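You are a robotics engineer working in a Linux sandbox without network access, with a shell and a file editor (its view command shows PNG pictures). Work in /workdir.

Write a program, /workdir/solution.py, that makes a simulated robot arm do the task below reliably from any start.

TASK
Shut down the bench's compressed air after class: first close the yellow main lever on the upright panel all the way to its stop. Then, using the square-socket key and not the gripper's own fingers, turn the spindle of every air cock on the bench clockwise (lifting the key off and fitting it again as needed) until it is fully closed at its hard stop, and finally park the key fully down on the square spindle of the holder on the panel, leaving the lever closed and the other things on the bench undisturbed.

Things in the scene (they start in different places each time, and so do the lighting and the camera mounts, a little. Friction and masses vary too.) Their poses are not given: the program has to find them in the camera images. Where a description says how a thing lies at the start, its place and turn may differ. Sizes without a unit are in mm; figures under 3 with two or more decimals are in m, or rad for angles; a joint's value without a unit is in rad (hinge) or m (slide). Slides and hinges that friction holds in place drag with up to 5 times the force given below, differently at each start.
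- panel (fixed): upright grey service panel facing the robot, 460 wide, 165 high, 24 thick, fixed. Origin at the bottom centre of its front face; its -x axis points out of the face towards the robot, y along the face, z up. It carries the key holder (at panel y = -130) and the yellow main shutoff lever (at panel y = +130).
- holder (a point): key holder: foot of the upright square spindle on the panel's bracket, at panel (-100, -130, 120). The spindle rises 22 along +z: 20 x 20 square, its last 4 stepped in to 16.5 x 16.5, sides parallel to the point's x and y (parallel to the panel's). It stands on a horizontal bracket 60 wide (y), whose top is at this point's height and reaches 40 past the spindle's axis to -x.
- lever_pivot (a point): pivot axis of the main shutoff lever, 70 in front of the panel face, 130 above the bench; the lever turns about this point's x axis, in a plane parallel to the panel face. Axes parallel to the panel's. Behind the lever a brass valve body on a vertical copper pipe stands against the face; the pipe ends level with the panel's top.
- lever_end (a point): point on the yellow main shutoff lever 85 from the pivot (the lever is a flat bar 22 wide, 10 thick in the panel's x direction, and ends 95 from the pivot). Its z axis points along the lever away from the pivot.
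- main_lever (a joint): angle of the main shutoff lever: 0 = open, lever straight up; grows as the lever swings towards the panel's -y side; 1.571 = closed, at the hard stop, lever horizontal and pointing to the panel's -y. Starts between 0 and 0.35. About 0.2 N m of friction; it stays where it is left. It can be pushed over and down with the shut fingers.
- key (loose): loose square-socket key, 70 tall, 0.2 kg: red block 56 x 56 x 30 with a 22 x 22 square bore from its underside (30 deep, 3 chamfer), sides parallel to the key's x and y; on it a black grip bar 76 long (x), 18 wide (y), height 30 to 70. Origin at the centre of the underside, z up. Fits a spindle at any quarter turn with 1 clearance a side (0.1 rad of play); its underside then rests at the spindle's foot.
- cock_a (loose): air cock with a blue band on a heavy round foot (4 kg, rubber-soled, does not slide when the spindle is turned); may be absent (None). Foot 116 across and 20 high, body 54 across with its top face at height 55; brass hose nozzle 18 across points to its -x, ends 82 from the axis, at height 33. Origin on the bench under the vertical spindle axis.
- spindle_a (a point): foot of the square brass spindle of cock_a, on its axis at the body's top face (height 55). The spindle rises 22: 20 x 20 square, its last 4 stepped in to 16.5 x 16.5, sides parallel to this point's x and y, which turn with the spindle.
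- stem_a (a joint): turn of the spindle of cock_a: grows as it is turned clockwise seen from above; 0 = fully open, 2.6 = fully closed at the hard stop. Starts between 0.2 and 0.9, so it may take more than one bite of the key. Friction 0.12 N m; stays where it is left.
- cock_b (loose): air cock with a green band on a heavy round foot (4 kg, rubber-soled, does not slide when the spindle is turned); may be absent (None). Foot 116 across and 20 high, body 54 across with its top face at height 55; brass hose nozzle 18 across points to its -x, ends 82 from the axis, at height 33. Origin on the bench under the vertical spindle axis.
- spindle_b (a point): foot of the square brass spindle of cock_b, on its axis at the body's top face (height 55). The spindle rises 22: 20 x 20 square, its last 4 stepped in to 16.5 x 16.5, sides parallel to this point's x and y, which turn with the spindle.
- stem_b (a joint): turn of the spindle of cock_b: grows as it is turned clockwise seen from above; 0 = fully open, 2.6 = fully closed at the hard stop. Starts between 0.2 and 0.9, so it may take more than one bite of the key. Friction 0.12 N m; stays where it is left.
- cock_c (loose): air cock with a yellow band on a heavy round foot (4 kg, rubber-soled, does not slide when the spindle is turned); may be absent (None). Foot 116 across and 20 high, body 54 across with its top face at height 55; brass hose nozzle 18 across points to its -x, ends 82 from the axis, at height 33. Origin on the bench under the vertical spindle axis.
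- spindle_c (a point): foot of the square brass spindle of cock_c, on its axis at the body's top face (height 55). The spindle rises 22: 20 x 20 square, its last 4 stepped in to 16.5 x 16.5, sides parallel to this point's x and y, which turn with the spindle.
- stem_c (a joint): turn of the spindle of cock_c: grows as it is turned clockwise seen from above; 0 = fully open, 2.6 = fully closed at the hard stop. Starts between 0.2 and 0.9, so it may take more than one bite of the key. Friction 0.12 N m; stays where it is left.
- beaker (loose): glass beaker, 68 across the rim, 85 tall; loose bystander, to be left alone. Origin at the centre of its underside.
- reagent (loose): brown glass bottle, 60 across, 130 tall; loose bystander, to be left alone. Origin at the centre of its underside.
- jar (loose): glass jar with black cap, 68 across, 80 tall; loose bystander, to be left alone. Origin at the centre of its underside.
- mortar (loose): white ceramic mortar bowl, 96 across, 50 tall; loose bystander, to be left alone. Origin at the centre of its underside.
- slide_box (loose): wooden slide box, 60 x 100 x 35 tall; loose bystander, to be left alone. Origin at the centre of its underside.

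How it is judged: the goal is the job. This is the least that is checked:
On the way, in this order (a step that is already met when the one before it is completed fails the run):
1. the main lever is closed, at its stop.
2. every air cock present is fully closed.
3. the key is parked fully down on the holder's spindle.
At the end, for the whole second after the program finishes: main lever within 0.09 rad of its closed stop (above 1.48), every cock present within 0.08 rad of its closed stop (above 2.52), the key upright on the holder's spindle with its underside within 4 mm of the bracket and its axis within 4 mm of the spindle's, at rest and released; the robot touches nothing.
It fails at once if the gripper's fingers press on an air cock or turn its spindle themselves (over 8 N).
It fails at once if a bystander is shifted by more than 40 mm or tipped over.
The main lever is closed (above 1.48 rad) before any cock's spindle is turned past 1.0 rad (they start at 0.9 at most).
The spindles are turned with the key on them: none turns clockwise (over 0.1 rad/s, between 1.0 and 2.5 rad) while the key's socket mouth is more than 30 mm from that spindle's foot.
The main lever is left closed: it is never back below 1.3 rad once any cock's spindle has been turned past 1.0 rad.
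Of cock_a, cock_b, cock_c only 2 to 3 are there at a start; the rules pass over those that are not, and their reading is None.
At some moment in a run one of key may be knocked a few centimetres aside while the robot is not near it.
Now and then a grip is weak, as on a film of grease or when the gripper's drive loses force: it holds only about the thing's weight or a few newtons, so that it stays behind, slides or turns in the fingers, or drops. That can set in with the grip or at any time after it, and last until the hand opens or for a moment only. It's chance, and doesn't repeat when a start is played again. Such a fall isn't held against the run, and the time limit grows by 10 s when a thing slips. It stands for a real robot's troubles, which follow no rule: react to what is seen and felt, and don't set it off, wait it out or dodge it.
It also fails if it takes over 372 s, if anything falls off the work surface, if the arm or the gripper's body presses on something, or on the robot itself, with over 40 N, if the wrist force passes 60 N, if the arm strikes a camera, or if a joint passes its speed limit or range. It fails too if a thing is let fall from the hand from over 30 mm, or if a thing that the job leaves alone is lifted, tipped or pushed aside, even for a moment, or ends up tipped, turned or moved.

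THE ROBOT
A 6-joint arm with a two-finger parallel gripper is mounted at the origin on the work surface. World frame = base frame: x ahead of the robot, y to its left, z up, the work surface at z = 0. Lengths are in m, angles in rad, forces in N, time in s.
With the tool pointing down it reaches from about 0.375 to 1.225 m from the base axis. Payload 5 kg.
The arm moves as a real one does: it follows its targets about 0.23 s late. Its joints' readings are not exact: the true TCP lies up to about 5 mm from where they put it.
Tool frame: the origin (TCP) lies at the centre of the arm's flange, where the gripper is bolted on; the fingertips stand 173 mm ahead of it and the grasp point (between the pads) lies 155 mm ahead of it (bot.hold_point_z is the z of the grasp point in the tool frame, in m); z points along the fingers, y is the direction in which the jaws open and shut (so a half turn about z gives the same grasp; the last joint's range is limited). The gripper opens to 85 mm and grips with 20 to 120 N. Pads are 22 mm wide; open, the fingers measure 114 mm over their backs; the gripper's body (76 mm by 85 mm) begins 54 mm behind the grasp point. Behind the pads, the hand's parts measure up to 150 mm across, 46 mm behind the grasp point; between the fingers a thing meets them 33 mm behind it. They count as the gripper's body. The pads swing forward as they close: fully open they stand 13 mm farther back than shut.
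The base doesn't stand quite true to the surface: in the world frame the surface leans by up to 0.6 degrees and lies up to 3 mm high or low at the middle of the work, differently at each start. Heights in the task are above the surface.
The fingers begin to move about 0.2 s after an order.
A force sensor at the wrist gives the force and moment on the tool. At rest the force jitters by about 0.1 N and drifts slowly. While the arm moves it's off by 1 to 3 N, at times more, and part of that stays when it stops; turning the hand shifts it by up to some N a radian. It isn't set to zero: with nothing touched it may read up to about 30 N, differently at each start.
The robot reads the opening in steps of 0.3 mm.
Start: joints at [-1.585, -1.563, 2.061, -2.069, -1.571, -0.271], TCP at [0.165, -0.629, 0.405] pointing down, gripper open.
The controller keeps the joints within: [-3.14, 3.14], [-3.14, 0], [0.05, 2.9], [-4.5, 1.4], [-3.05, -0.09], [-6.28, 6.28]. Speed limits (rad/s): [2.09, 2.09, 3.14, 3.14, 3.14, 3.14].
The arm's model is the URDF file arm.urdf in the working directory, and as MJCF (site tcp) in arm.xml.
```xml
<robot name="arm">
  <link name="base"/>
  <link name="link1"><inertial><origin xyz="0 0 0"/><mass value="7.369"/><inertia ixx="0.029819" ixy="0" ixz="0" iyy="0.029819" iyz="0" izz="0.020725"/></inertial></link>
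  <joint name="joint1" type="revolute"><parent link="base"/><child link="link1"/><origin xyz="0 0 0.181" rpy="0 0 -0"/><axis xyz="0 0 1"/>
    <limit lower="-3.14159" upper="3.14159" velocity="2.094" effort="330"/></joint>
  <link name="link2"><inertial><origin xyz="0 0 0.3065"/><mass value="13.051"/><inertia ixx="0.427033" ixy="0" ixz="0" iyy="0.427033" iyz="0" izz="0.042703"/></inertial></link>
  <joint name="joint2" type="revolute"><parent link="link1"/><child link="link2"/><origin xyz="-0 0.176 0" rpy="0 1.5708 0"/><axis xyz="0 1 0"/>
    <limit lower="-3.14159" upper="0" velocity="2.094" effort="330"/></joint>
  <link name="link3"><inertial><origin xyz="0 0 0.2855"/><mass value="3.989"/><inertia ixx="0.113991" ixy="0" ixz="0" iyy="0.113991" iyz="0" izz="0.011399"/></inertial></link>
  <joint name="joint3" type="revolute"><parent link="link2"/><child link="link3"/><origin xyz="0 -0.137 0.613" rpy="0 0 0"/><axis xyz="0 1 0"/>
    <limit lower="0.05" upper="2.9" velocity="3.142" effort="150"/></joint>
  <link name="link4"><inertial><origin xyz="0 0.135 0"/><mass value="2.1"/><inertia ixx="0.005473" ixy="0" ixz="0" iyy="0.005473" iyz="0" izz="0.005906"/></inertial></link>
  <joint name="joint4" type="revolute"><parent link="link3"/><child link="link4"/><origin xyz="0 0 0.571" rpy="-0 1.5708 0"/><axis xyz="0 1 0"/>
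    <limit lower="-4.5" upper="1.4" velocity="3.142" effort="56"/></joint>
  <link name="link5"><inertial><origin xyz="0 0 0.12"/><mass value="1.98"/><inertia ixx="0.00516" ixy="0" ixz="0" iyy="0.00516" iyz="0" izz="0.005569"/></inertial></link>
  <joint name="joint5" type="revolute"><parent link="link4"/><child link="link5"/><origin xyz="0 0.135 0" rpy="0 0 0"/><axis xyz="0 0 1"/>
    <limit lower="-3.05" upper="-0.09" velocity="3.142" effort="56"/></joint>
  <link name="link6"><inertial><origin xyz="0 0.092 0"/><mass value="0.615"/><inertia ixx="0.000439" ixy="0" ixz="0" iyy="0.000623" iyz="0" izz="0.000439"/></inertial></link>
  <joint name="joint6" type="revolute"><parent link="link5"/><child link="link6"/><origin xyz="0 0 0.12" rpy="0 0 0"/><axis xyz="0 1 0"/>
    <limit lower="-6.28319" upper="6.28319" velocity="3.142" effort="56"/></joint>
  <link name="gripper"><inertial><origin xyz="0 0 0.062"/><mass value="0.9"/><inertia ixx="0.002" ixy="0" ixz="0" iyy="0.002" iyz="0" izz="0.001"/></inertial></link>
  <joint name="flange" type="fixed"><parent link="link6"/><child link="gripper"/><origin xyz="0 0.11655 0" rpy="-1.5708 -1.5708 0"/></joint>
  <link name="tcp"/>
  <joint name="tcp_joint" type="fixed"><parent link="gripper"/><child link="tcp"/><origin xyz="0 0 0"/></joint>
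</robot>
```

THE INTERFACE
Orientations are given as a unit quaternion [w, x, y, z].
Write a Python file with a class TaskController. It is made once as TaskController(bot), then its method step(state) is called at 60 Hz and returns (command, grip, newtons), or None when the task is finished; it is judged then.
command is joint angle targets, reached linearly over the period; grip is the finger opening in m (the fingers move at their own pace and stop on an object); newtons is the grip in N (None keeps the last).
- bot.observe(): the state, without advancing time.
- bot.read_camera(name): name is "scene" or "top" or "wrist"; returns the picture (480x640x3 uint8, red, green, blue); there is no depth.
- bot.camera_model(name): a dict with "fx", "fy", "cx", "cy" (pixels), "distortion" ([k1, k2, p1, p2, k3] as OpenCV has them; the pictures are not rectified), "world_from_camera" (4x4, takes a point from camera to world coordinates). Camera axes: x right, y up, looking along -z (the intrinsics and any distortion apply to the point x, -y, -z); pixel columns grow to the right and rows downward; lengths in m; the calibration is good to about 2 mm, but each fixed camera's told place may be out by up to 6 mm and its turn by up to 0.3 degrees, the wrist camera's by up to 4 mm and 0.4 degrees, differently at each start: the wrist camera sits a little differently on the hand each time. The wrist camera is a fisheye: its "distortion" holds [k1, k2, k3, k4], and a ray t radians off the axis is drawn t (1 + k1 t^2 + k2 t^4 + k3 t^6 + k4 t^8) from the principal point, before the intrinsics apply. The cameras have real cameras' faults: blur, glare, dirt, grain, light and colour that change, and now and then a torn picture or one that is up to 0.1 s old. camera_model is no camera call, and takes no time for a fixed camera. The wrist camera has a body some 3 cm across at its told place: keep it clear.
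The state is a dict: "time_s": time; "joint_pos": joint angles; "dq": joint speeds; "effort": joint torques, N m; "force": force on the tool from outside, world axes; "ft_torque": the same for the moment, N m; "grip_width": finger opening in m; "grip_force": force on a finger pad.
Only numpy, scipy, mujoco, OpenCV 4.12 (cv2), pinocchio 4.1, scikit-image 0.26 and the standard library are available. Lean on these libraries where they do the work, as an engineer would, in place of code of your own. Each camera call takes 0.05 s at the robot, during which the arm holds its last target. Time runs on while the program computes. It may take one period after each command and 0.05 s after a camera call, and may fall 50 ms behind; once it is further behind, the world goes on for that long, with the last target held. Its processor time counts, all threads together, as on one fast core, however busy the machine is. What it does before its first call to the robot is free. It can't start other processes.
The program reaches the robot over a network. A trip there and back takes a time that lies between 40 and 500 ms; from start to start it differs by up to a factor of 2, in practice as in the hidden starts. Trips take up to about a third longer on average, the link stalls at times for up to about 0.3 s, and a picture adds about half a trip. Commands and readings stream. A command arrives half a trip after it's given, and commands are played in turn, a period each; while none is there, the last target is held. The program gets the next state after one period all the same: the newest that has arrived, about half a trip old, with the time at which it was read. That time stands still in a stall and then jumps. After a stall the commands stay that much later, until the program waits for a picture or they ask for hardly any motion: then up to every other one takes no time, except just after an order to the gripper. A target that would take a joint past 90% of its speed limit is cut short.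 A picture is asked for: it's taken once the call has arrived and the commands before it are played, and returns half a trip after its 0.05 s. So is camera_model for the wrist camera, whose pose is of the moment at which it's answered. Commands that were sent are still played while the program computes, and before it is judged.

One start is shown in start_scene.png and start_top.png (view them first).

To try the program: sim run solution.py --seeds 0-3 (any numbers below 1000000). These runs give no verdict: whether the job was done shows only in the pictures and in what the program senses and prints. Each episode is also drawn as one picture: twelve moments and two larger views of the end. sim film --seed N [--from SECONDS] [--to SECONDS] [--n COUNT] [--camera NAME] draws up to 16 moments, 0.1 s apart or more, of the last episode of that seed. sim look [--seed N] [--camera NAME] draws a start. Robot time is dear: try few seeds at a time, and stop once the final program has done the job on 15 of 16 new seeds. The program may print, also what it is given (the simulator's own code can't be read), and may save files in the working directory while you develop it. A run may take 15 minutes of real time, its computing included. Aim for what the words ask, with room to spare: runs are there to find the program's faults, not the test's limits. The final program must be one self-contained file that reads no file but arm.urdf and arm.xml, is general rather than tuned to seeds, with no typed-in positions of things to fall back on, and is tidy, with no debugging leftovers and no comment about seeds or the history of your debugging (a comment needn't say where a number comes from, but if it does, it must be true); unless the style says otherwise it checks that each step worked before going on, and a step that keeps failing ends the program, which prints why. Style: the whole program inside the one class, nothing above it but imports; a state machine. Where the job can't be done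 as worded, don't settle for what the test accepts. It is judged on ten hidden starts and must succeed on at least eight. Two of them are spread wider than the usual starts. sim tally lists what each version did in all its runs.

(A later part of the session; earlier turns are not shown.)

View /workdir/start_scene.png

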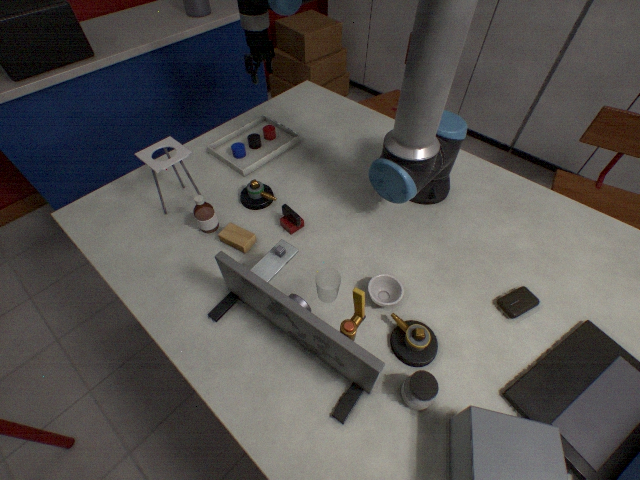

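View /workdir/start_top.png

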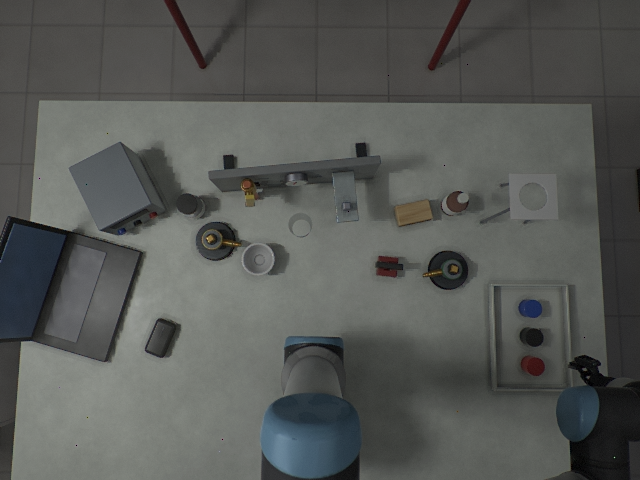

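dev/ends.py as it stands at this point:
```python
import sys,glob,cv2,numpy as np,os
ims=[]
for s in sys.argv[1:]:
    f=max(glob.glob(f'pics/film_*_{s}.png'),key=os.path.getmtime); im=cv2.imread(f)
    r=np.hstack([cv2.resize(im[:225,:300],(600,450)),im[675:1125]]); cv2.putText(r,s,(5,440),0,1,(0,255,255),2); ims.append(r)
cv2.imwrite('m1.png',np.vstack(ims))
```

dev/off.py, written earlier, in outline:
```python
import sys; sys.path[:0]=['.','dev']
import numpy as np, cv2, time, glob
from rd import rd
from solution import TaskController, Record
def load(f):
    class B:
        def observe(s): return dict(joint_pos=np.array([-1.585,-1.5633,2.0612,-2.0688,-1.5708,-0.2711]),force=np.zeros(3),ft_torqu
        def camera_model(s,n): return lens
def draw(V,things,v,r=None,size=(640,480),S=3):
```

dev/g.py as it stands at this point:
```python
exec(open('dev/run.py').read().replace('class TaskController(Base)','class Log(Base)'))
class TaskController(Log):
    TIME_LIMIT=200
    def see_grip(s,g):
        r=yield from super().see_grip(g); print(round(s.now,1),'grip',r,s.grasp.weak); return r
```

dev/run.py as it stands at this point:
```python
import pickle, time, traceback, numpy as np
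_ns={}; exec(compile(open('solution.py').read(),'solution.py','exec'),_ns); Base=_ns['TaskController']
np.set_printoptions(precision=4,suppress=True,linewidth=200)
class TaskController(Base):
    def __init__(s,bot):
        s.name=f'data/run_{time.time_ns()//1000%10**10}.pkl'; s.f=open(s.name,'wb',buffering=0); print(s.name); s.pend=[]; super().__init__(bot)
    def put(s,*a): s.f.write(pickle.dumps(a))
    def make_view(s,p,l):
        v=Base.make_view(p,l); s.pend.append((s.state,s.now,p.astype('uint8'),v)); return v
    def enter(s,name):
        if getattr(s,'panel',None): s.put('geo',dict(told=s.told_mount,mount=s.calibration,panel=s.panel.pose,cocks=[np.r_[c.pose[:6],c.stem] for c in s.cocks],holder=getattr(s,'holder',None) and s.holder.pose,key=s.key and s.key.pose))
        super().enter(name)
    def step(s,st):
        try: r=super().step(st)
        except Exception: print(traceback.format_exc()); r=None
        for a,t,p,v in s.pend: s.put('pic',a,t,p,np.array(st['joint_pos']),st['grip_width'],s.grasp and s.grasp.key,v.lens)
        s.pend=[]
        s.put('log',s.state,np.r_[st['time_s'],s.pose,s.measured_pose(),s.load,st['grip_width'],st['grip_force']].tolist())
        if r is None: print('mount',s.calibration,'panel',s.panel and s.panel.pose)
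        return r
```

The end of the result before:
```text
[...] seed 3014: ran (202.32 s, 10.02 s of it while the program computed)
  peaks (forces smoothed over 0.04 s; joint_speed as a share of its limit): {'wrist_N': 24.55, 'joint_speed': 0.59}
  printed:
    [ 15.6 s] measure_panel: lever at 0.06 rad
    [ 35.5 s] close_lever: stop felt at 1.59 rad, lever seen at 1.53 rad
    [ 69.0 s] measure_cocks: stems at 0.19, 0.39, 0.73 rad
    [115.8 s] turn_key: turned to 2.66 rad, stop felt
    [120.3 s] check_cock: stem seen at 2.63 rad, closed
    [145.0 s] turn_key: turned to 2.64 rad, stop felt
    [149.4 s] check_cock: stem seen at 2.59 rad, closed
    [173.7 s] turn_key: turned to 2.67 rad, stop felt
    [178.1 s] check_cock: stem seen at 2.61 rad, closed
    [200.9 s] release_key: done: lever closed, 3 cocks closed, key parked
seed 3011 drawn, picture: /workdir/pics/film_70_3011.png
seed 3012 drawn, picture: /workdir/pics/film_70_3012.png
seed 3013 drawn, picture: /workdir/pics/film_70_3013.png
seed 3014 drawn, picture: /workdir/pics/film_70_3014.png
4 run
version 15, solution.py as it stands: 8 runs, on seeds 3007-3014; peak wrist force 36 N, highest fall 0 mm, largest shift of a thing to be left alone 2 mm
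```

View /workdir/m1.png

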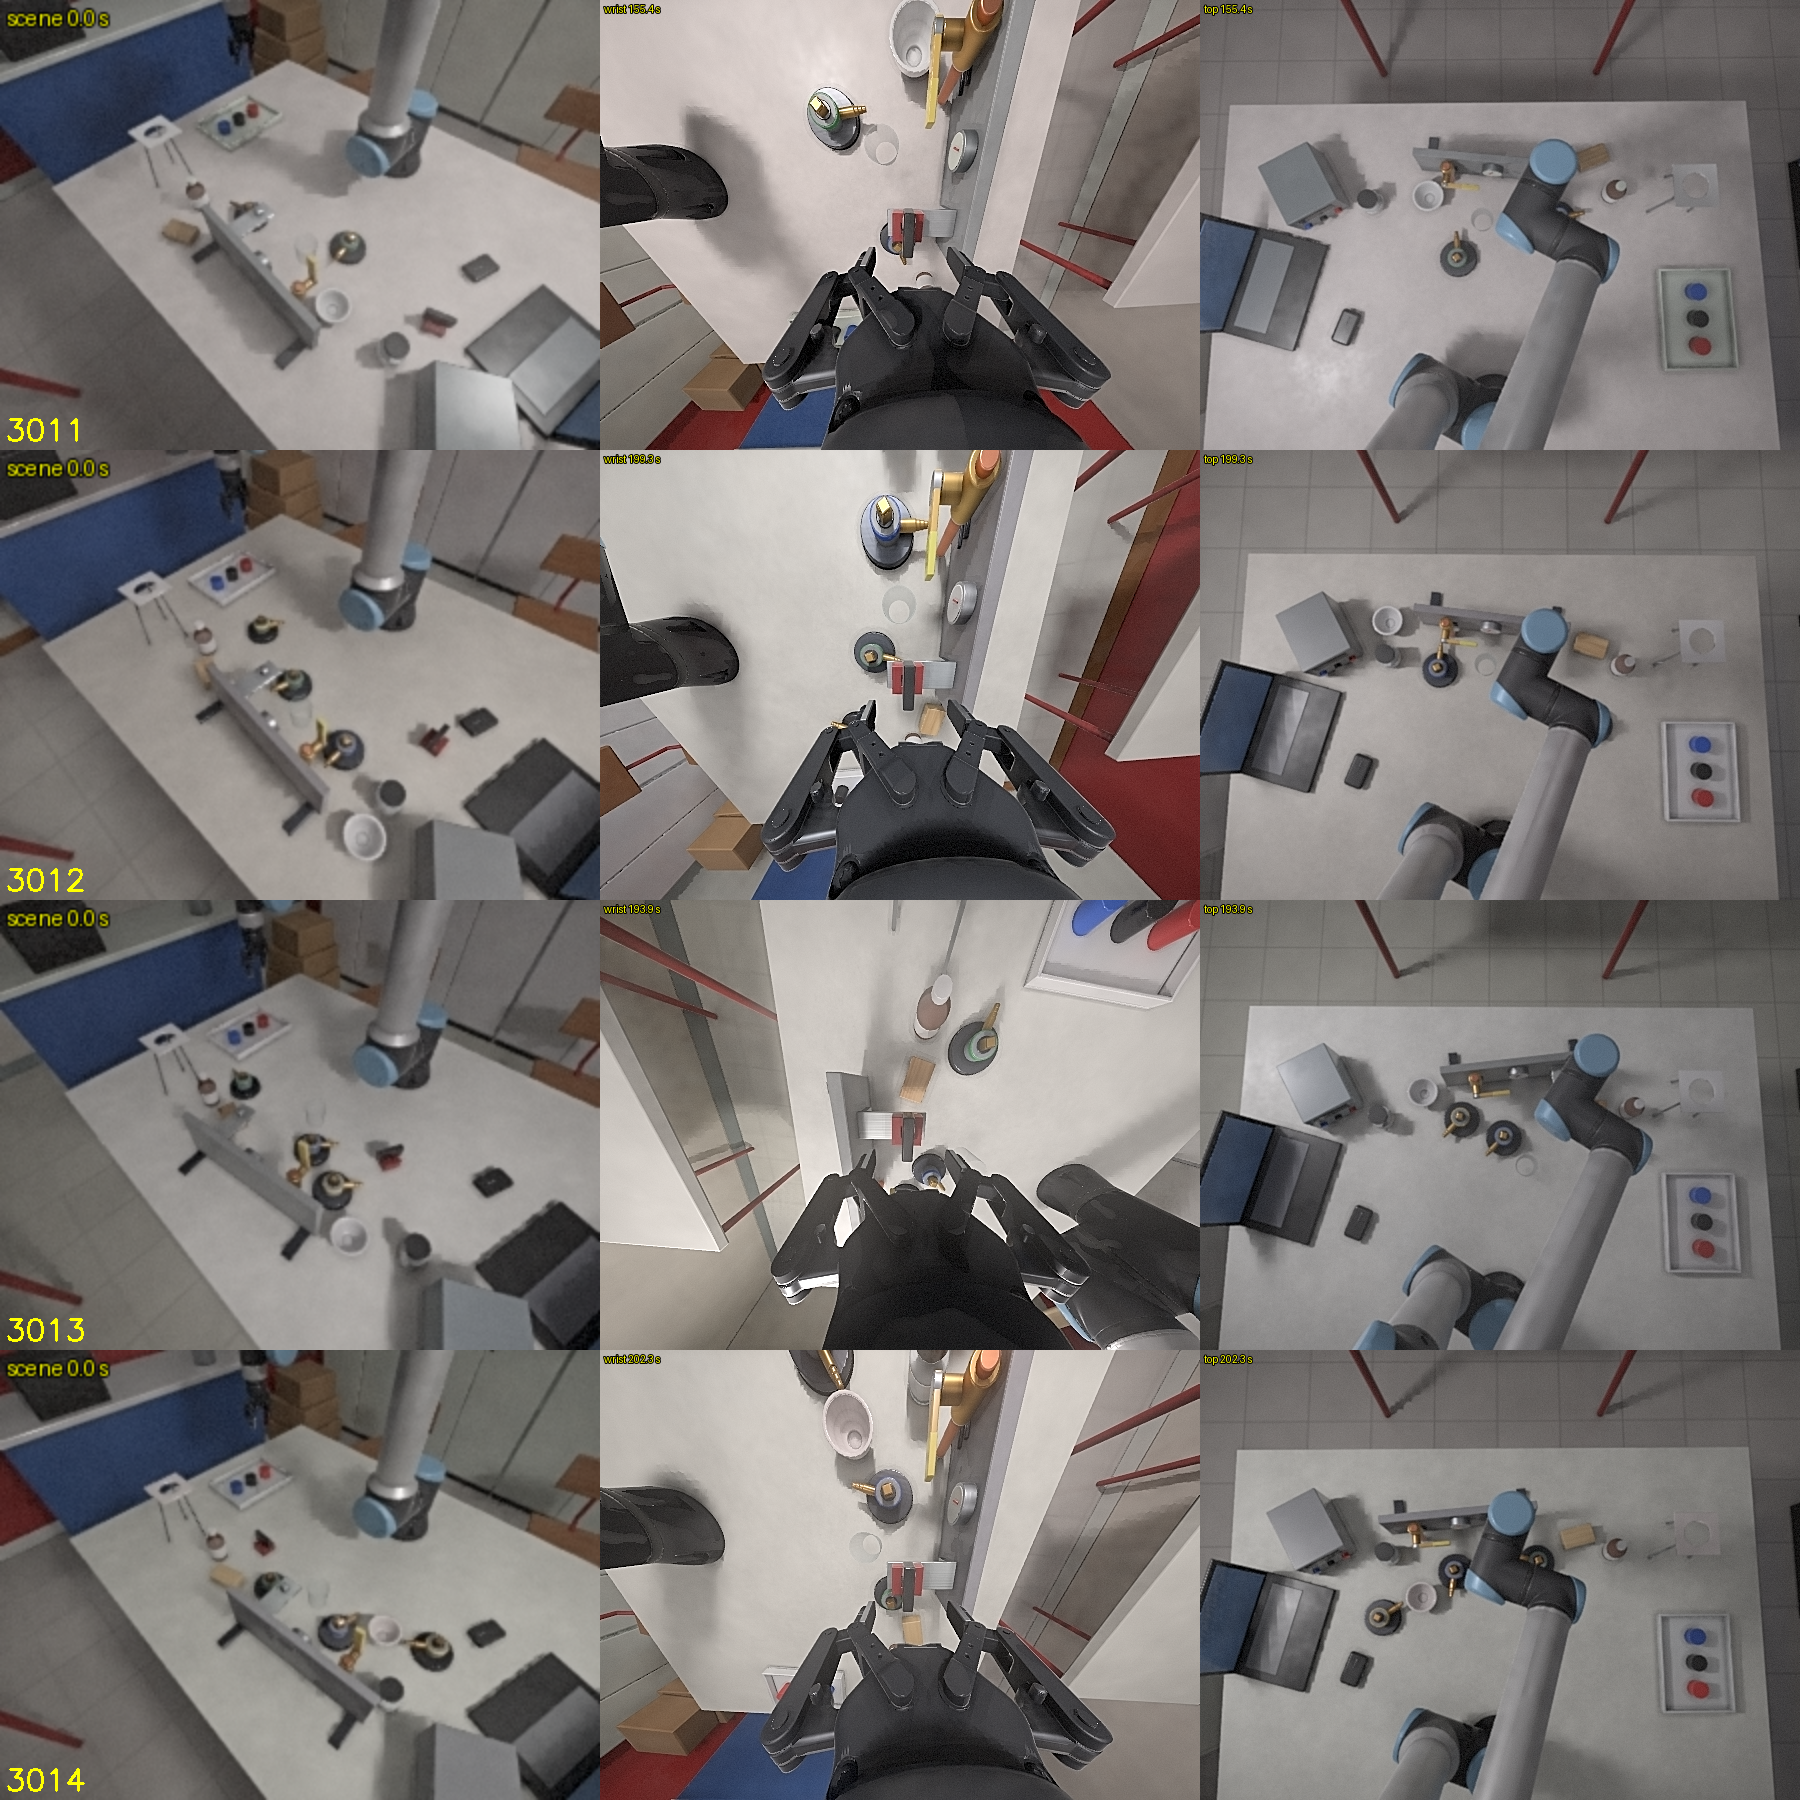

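```bash
cd /workdir && sim run solution.py --seeds 3015-3018 2>&1 | cut -c1-200; sim tally | tail -1; python dev/ends.py 3015 3016 3017 3018
```

View /workdir/m1.png

```text
seed 3015: ran (201.7 s, 9.23 s of it while the program computed)
  peaks (forces smoothed over 0.04 s; joint_speed as a share of its limit): {'wrist_N': 22.05, 'joint_speed': 0.59}
  printed:
    [ 15.5 s] measure_panel: lever at 0.03 rad
    [ 36.6 s] close_lever: stop felt at 1.62 rad, lever seen at 1.54 rad
    [ 70.5 s] measure_cocks: stems at 0.74, 0.56, 0.72 rad
    [116.8 s] turn_key: turned to 2.65 rad, stop felt
    [121.3 s] check_cock: stem seen at 2.60 rad, closed
    [145.0 s] turn_key: turned to 2.64 rad, stop felt
    [149.7 s] check_cock: stem seen at 2.59 rad, closed
    [173.9 s] turn_key: turned to 2.66 rad, stop felt
    [178.4 s] check_cock: stem seen at 2.60 rad, closed
    [200.2 s] release_key: done: lever closed, 3 cocks closed, key parked
seed 3016: ran (298.22 s, 11.99 s of it while the program computed)
  peaks (forces smoothed over 0.04 s; joint_speed as a share of its limit): {'wrist_N': 58.65, 'joint_speed': 0.66}
  printed:
    [ 15.3 s] measure_panel: lever at 0.01 rad
    [ 33.8 s] close_lever: stop felt at 1.56 rad, lever seen at 1.55 rad
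    [ 69.8 s] measure_cocks: stems at 0.81, 0.23, 0.36 rad
    [ 93.2 s] lift_key: awkward grasp: standing the key on a free spot first
    [153.1 s] turn_key: turned to 2.65 rad, stop felt
    [157.7 s] check_cock: stem seen at 2.61 rad, closed
    [174.6 s] slide_cock: no room for the key to turn: slid the cock 0 mm
    [197.6 s] slide_cock: no room for the key to turn: slid the cock 0 mm
    [197.6 s] fit_key: a cock stands too close to the bracket or the lever for the key to turn
    [230.1 s] fit_key: weak grip: taking the key afresh
    [270.8 s] turn_key: turned to 2.68 rad, stop felt
    [275.5 s] check_cock: stem seen at 2.61 rad, closed
    [296.7 s] release_key: key parked, but the job is NOT done: 1 cock(s) had no room for the key
seed 3017: ran (182.04 s, 7.62 s of it while the program computed)
  peaks (forces smoothed over 0.04 s; joint_speed as a share of its limit): {'wrist_N': 28.52, 'joint_speed': 0.58}
  printed:
    [ 15.1 s] measure_panel: lever at -0.04 rad
    [ 32.6 s] close_lever: stop felt at 1.54 rad, lever seen at 1.54 rad
    [ 55.1 s] measure_cocks: stems at 0.66, 0.70 rad
    [101.4 s] turn_key: turned to 2.43 rad
    [106.3 s] check_cock: stem seen at 2.39 rad
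    [126.6 s] turn_key: turned to 2.68 rad, stop felt
    [130.9 s] check_cock: stem seen at 2.61 rad, closed
    [154.8 s] turn_key: turned to 2.66 rad, stop felt
    [159.4 s] check_cock: stem seen at 2.59 rad, closed
    [180.6 s] release_key: done: lever closed, 2 cocks closed, key parked
seed 3018: ran (202.81 s, 8.38 s of it while the program computed)
  peaks (forces smoothed over 0.04 s; joint_speed as a share of its limit): {'wrist_N': 26.94, 'joint_speed': 0.63}
  printed:
    [ 14.9 s] measure_panel: lever at 0.11 rad
    [ 32.6 s] close_lever: stop felt at 1.55 rad, lever seen at 1.55 rad
    [ 67.8 s] measure_cocks: stems at 0.40, 0.40, 0.63 rad
    [113.3 s] turn_key: turned to 2.69 rad, stop felt
    [120.5 s] check_cock: stem seen at 2.60 rad, closed
    [144.2 s] turn_key: turned to 2.65 rad, stop felt
    [148.6 s] check_cock: stem seen at 2.59 rad, closed
    [174.6 s] turn_key: turned to 2.69 rad, stop felt
    [178.9 s] check_cock: stem seen at 2.59 rad, closed
    [201.4 s] release_key: done: lever closed, 3 cocks closed, key parked
seed 3015 drawn, picture: /workdir/pics/film_74_3015.png
seed 3016 drawn, picture: /workdir/pics/film_74_3016.png
seed 3017 drawn, picture: /workdir/pics/film_74_3017.png
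seed 3018 drawn, picture: /workdir/pics/film_74_3018.png
4 run
version 15, solution.py as it stands: 12 runs, on seeds 3007-3018; peak wrist force 59 N, highest fall 0 mm, largest shift of a thing to be left alone 28 mm
```

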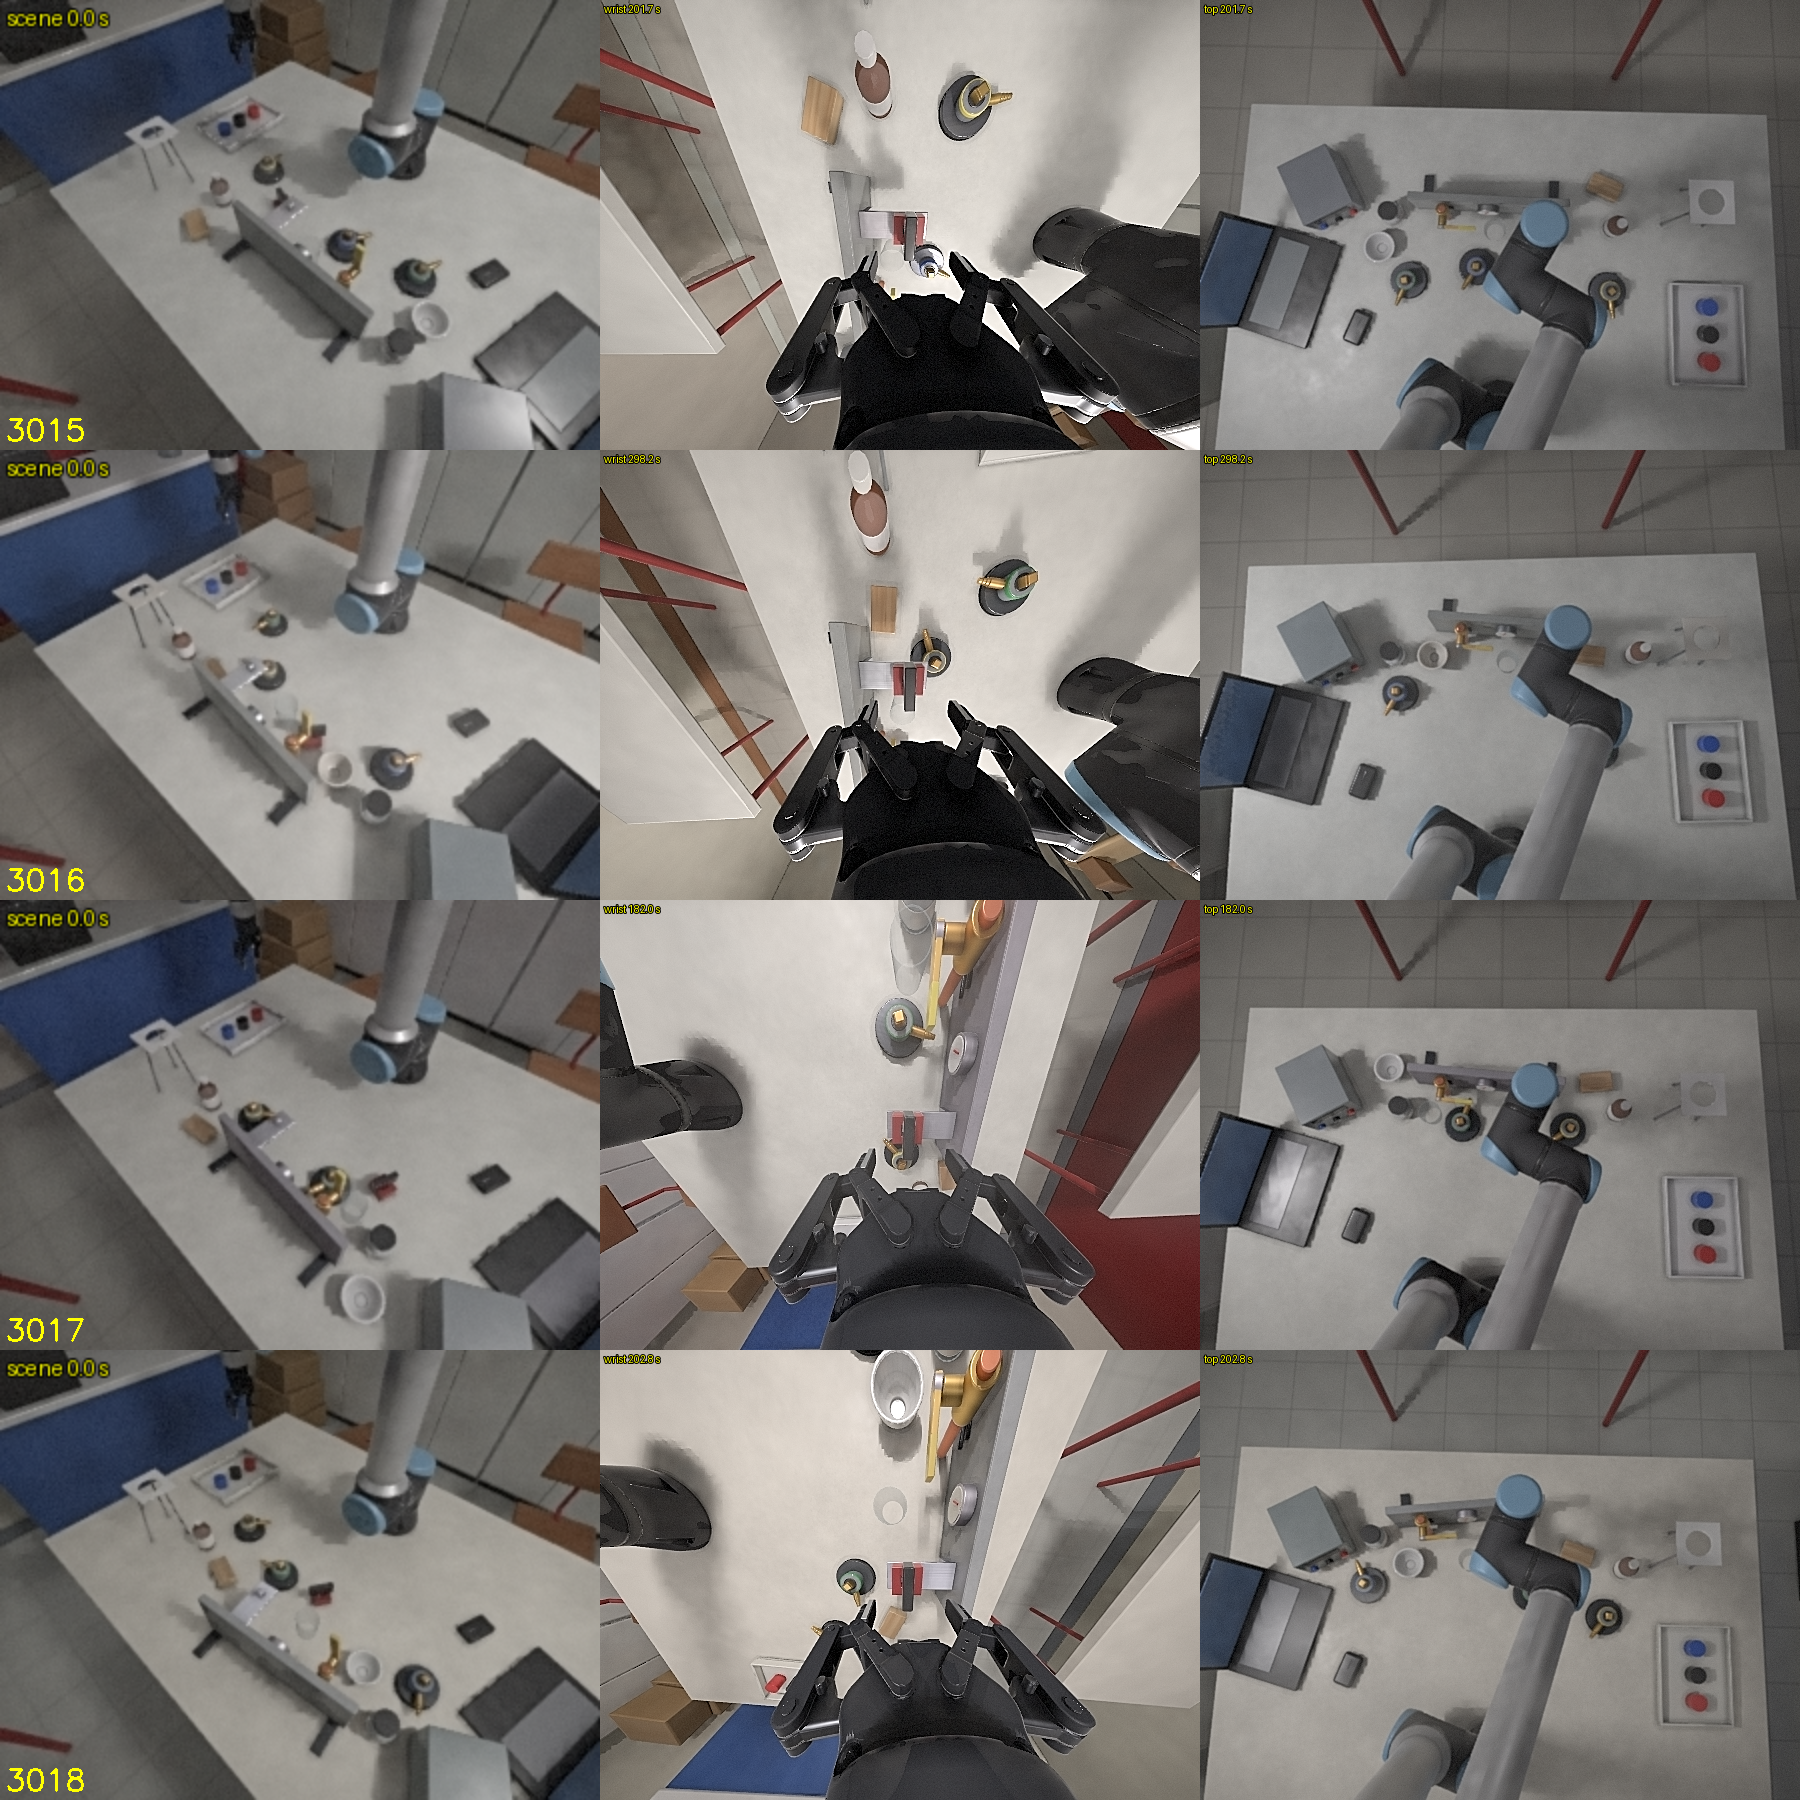

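```bash
cd /workdir && sim film --seed 3016 --from 160 --to 168 --n 8 --camera wrist; cat > dev/g2.py <<'E'
exec(open('dev/run.py').read().replace('class TaskController(Base)','class Log(Base)'))
class TaskController(Log):
    TIME_LIMIT=72
    def plan_grasp(s,k):
        print([b[0][0] for b in s.bystanders]); g=super().plan_grasp(k); print(g); s.TIME_LIMIT=0; return g
    def find_key(s):
        s.TIME_LIMIT=200; return (yield from super().find_key())
E
sed -i 's/TIME_LIMIT=72/TIME_LIMIT=100/' dev/g2.py; sim run dev/g2.py --seeds 3016 2>&1 | cut -c1-300; sim tally | tail -1
```

```text
picture: /workdir/pics/part_2_3016.png
seed 3016: ran (83.03 s, 7.36 s of it while the program computed)
  peaks (forces smoothed over 0.04 s; joint_speed as a share of its limit): {'wrist_N': 20.84, 'joint_speed': 0.59}
  printed:
    data/run_4523206671.pkl
    [ 14.9 s] measure_panel: lever at 0.01 rad
    [ 33.6 s] close_lever: stop felt at 1.56 rad, lever seen at 1.55 rad
    [ 69.7 s] measure_cocks: stems at 0.81, 0.23, 0.36 rad
    [array([0.629, 0.222, 0.027]), array([ 0.62  , -0.276 ,  0.0185]), array([ 0.617 , -0.423 ,  0.0658]), array([0.947 , 0.216 , 0.0433]), array([0.632 , 0.348 , 0.0447])]
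    namespace(hand=array([[-0.6318, -0.7751,  0.    ,  0.5525],
           [ 0.7751, -0.6318,  0.    ,  0.0735],
           [ 0.    ,  0.    ,  1.    ,  0.0486],
           [ 0.    ,  0.    ,  0.    ,  1.    ]]), key=array([[ 1.   ,  0.   ,  0.   , -0.014],
           [ 0.   ,  1.   ,  0.   ,  0.   ],
           [ 0.   ,  0.   ,  1.   , -0.049],
           [ 0.   ,  0.   ,  0.   ,  1.   ]]), width=0.018, plain=np.False_, opening=np.float64(0.031), lift=0.012, weak=False, misses=0)
    [ 81.6 s] grasp_key: giving up: out of time
    mount [-0.0019  0.0023  0.0003  0.0012 -0.0008  0.0098  0.0007 -0.0021  0.0035 -0.0086] panel [ 0.6897 -0.0129  0.0008 -0.11   -0.0005  0.0025  1.571 ]
seed 3016 drawn, picture: /workdir/pics/film_75_3016.png
1 run
version 16, dev/g2.py: 1 runs, on seeds 3016; peak wrist force 21 N, highest fall 0 mm, largest shift of a thing to be left alone 23 mm
```

```bash
cd /workdir && cat > dev/b18.py <<'E'
from off import *
f='data/run_4523206671.pkl'; V=load(f); d=rd(f); g=V.geo; ims=[]; print(g['key'],g['cocks'])
for v in V.views:
    if v.lens is not V.wrist_lens or np.hypot(*(V.camera_pose(v)[:2,3]-(.58,.02)))<.27:
        x,y=np.meshgrid(np.arange(.45,.7,.0008),np.arange(-.2,.2,.0008),indexing='ij'); im=(V.colours_at(v,np.stack([x,y,0*x+.0],-1))*190).clip(0,255).astype('uint8')[...,::-1].copy()
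        ims.append(cv2.putText(im,str(round(v.t)),(5,25),0,.8,(0,255,255),2))
sheet('m1.png',ims[:16],4)
E
python dev/b18.py
```

View /workdir/m1.png

View /workdir/pics/part_2_3016.png

```text
[ 0.5613  0.0627 -0.0004  2.2547  0.0002  0.0009  0.    ] [array([ 0.503 , -0.1408,  0.0023,  1.8002, -0.0004,  0.0015,  0.8092]), array([ 0.32  , -0.2944,  0.002 ,  2.9286,  0.0017, -0.001 ,  0.2277]), array([ 0.5138,  0.3309,  0.0029,  5.7606, -0.0006,  0.0013,  0.3594])]
```

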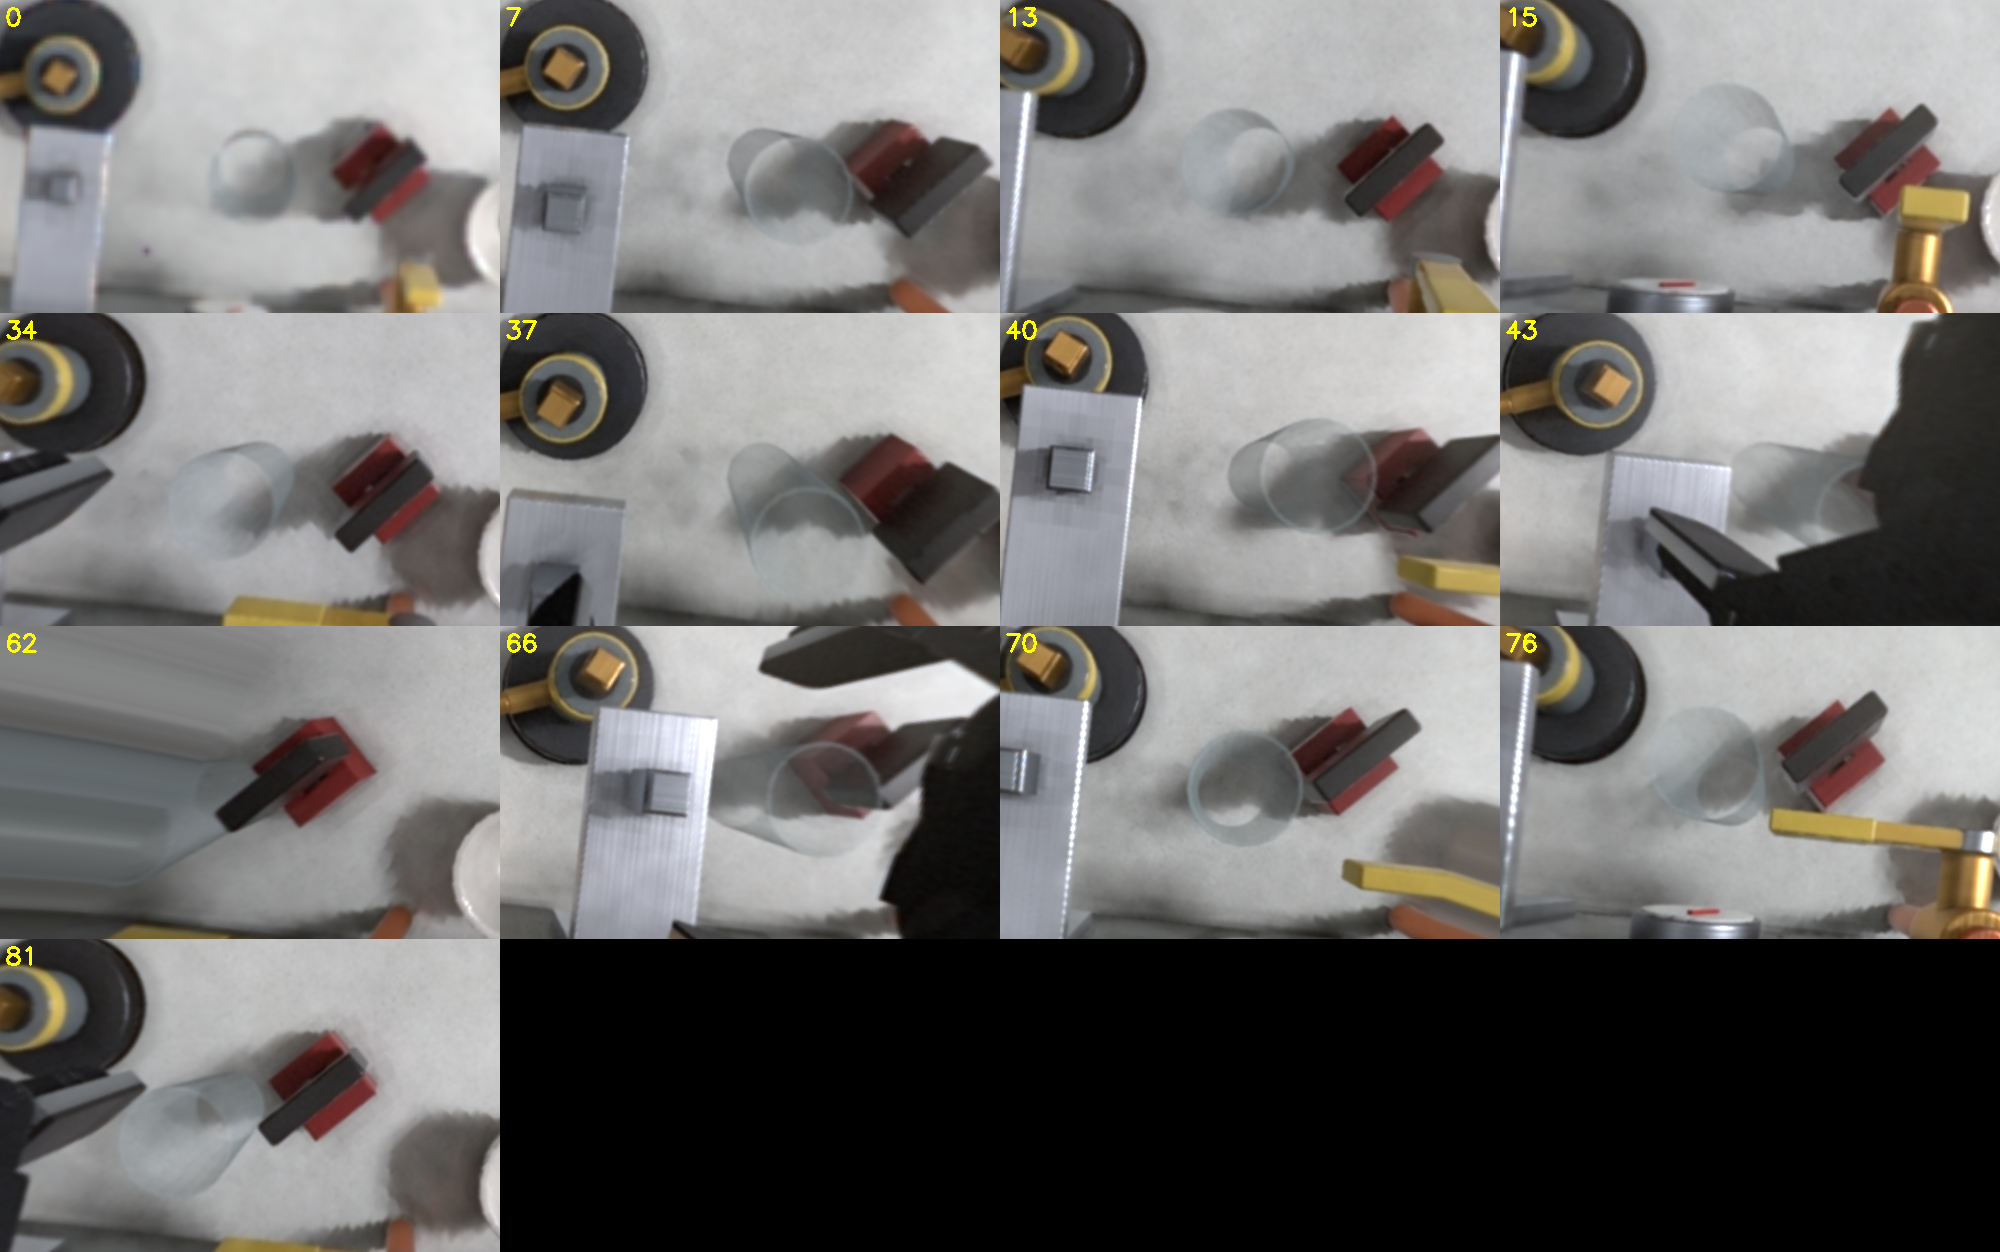

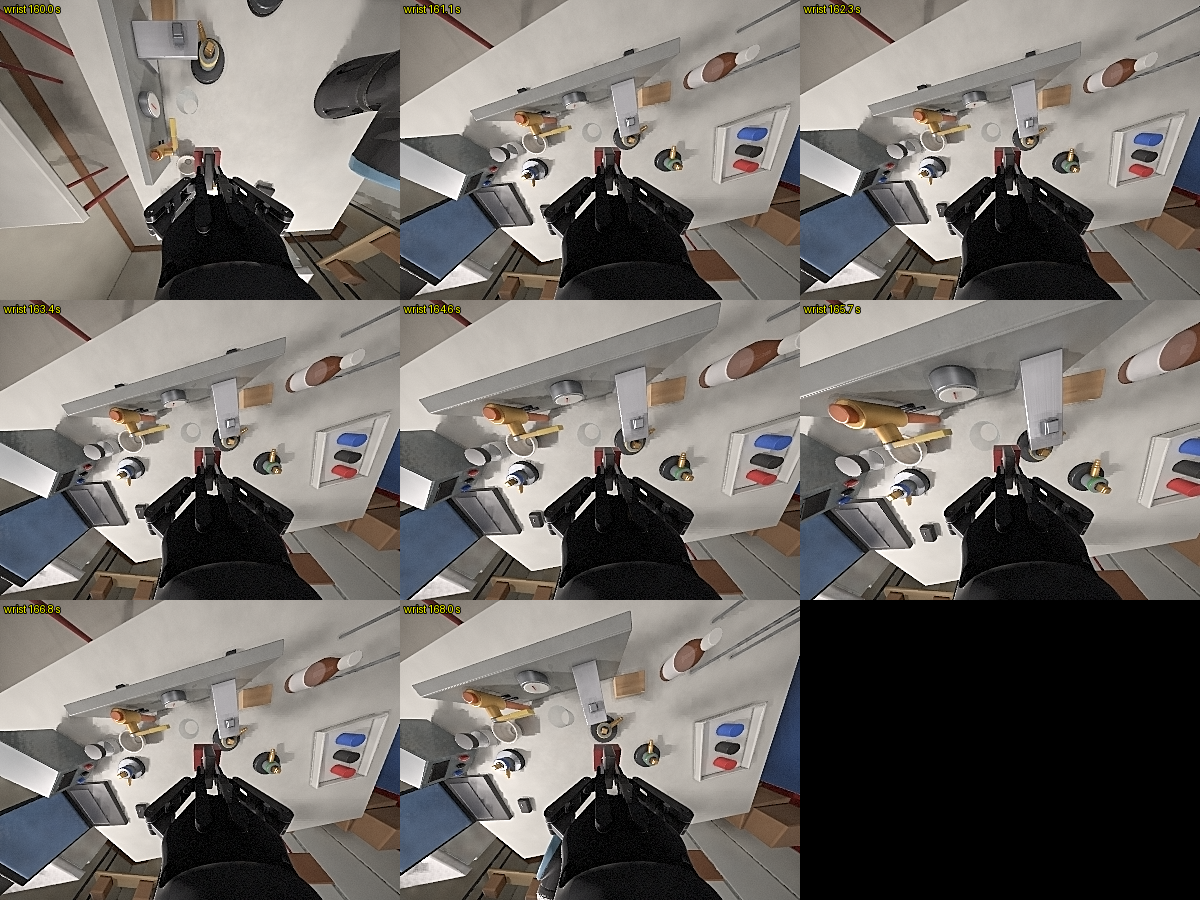

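```bash
cd /workdir && cat > dev/b19.py <<'E'
from off import *
f='data/run_4523206671.pkl'; V=load(f); d=rd(f); g=V.geo
V.top_view=V.views[0]; V.wrist_views=[v for v in V.views if v.lens is V.wrist_lens]
V.panel=V.thing(V.panel_shape,g['panel'],[0]*7); V.holder=V.thing(V.panel_shape,g['holder'],[0]*7); V.cocks=[Record(pose=c,stem=c[6]) for c in g['cocks']]; V.map_obstacles()
V.bystanders=V.spot_bystanders(g['key'][:3]); V.map_obstacles(); V.grasp=Record(key=V.frame((0,0,-.052)),width=.018,plain=True); Ti=np.linalg.inv(V.pose_matrix(g['panel']))
print(g['panel'],g['holder'],V.told_mount[:3,3]); c=V.cocks[0]; print(V.apply(Ti,c.pose[:3]),V.plan_bite(c)); s=V.plan_slide(c); print(s,V.apply(Ti,s.start),s.yaw-g['panel'][3])
K=V.frame(s.start,(0,0,s.yaw))
for B in (V.placed(V.key_boxes,K),V.hand_boxes(K@np.linalg.inv(V.grasp.key),.018)):
    for o in V.obstacles.others[:1]+V.obstacles.cocks[:1]: print(np.round([V.gap((B[0][i:i+1],B[1][i:i+1],B[2]),[o],np.array([0,0,.2])) for i in range(len(B[0]))],4))
E
python dev/b19.py; sim film --seed 3016 --from 70 --to 80 --n 2 >/dev/null; ls pics | tail -5
```

```text
[ 0.6897 -0.0129  0.0008 -0.11   -0.0005  0.0025  1.571 ] [ 0.6885 -0.0121  0.0007 -0.1028 -0.0004  0.003   1.571 ] [0.0827 0.0146 0.1423]
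[-0.1715 -0.1476  0.001 ] None
namespace(room=np.float64(0.0049257335020405635), start=array([ 0.5196, -0.0425,  0.0073]), yaw=np.float64(5.934119456780721), direction=array([-0.342 , -0.9397,  0.    ]), length=0.035) [-0.1657 -0.0481  0.006 ] 6.044133295057529
[0.0179 0.034 ]
[0.0049 0.0239]
[0.0306 0.0265 0.0175 0.0175 0.0225 0.01   0.0864 0.0357]
[0.0377 0.0419 0.0406 0.0365 0.048  0.052  0.153  0.1023]
look_9.png
part_0_126.png
part_1_3007.png
part_2_3016.png
part_3_3016.png
```

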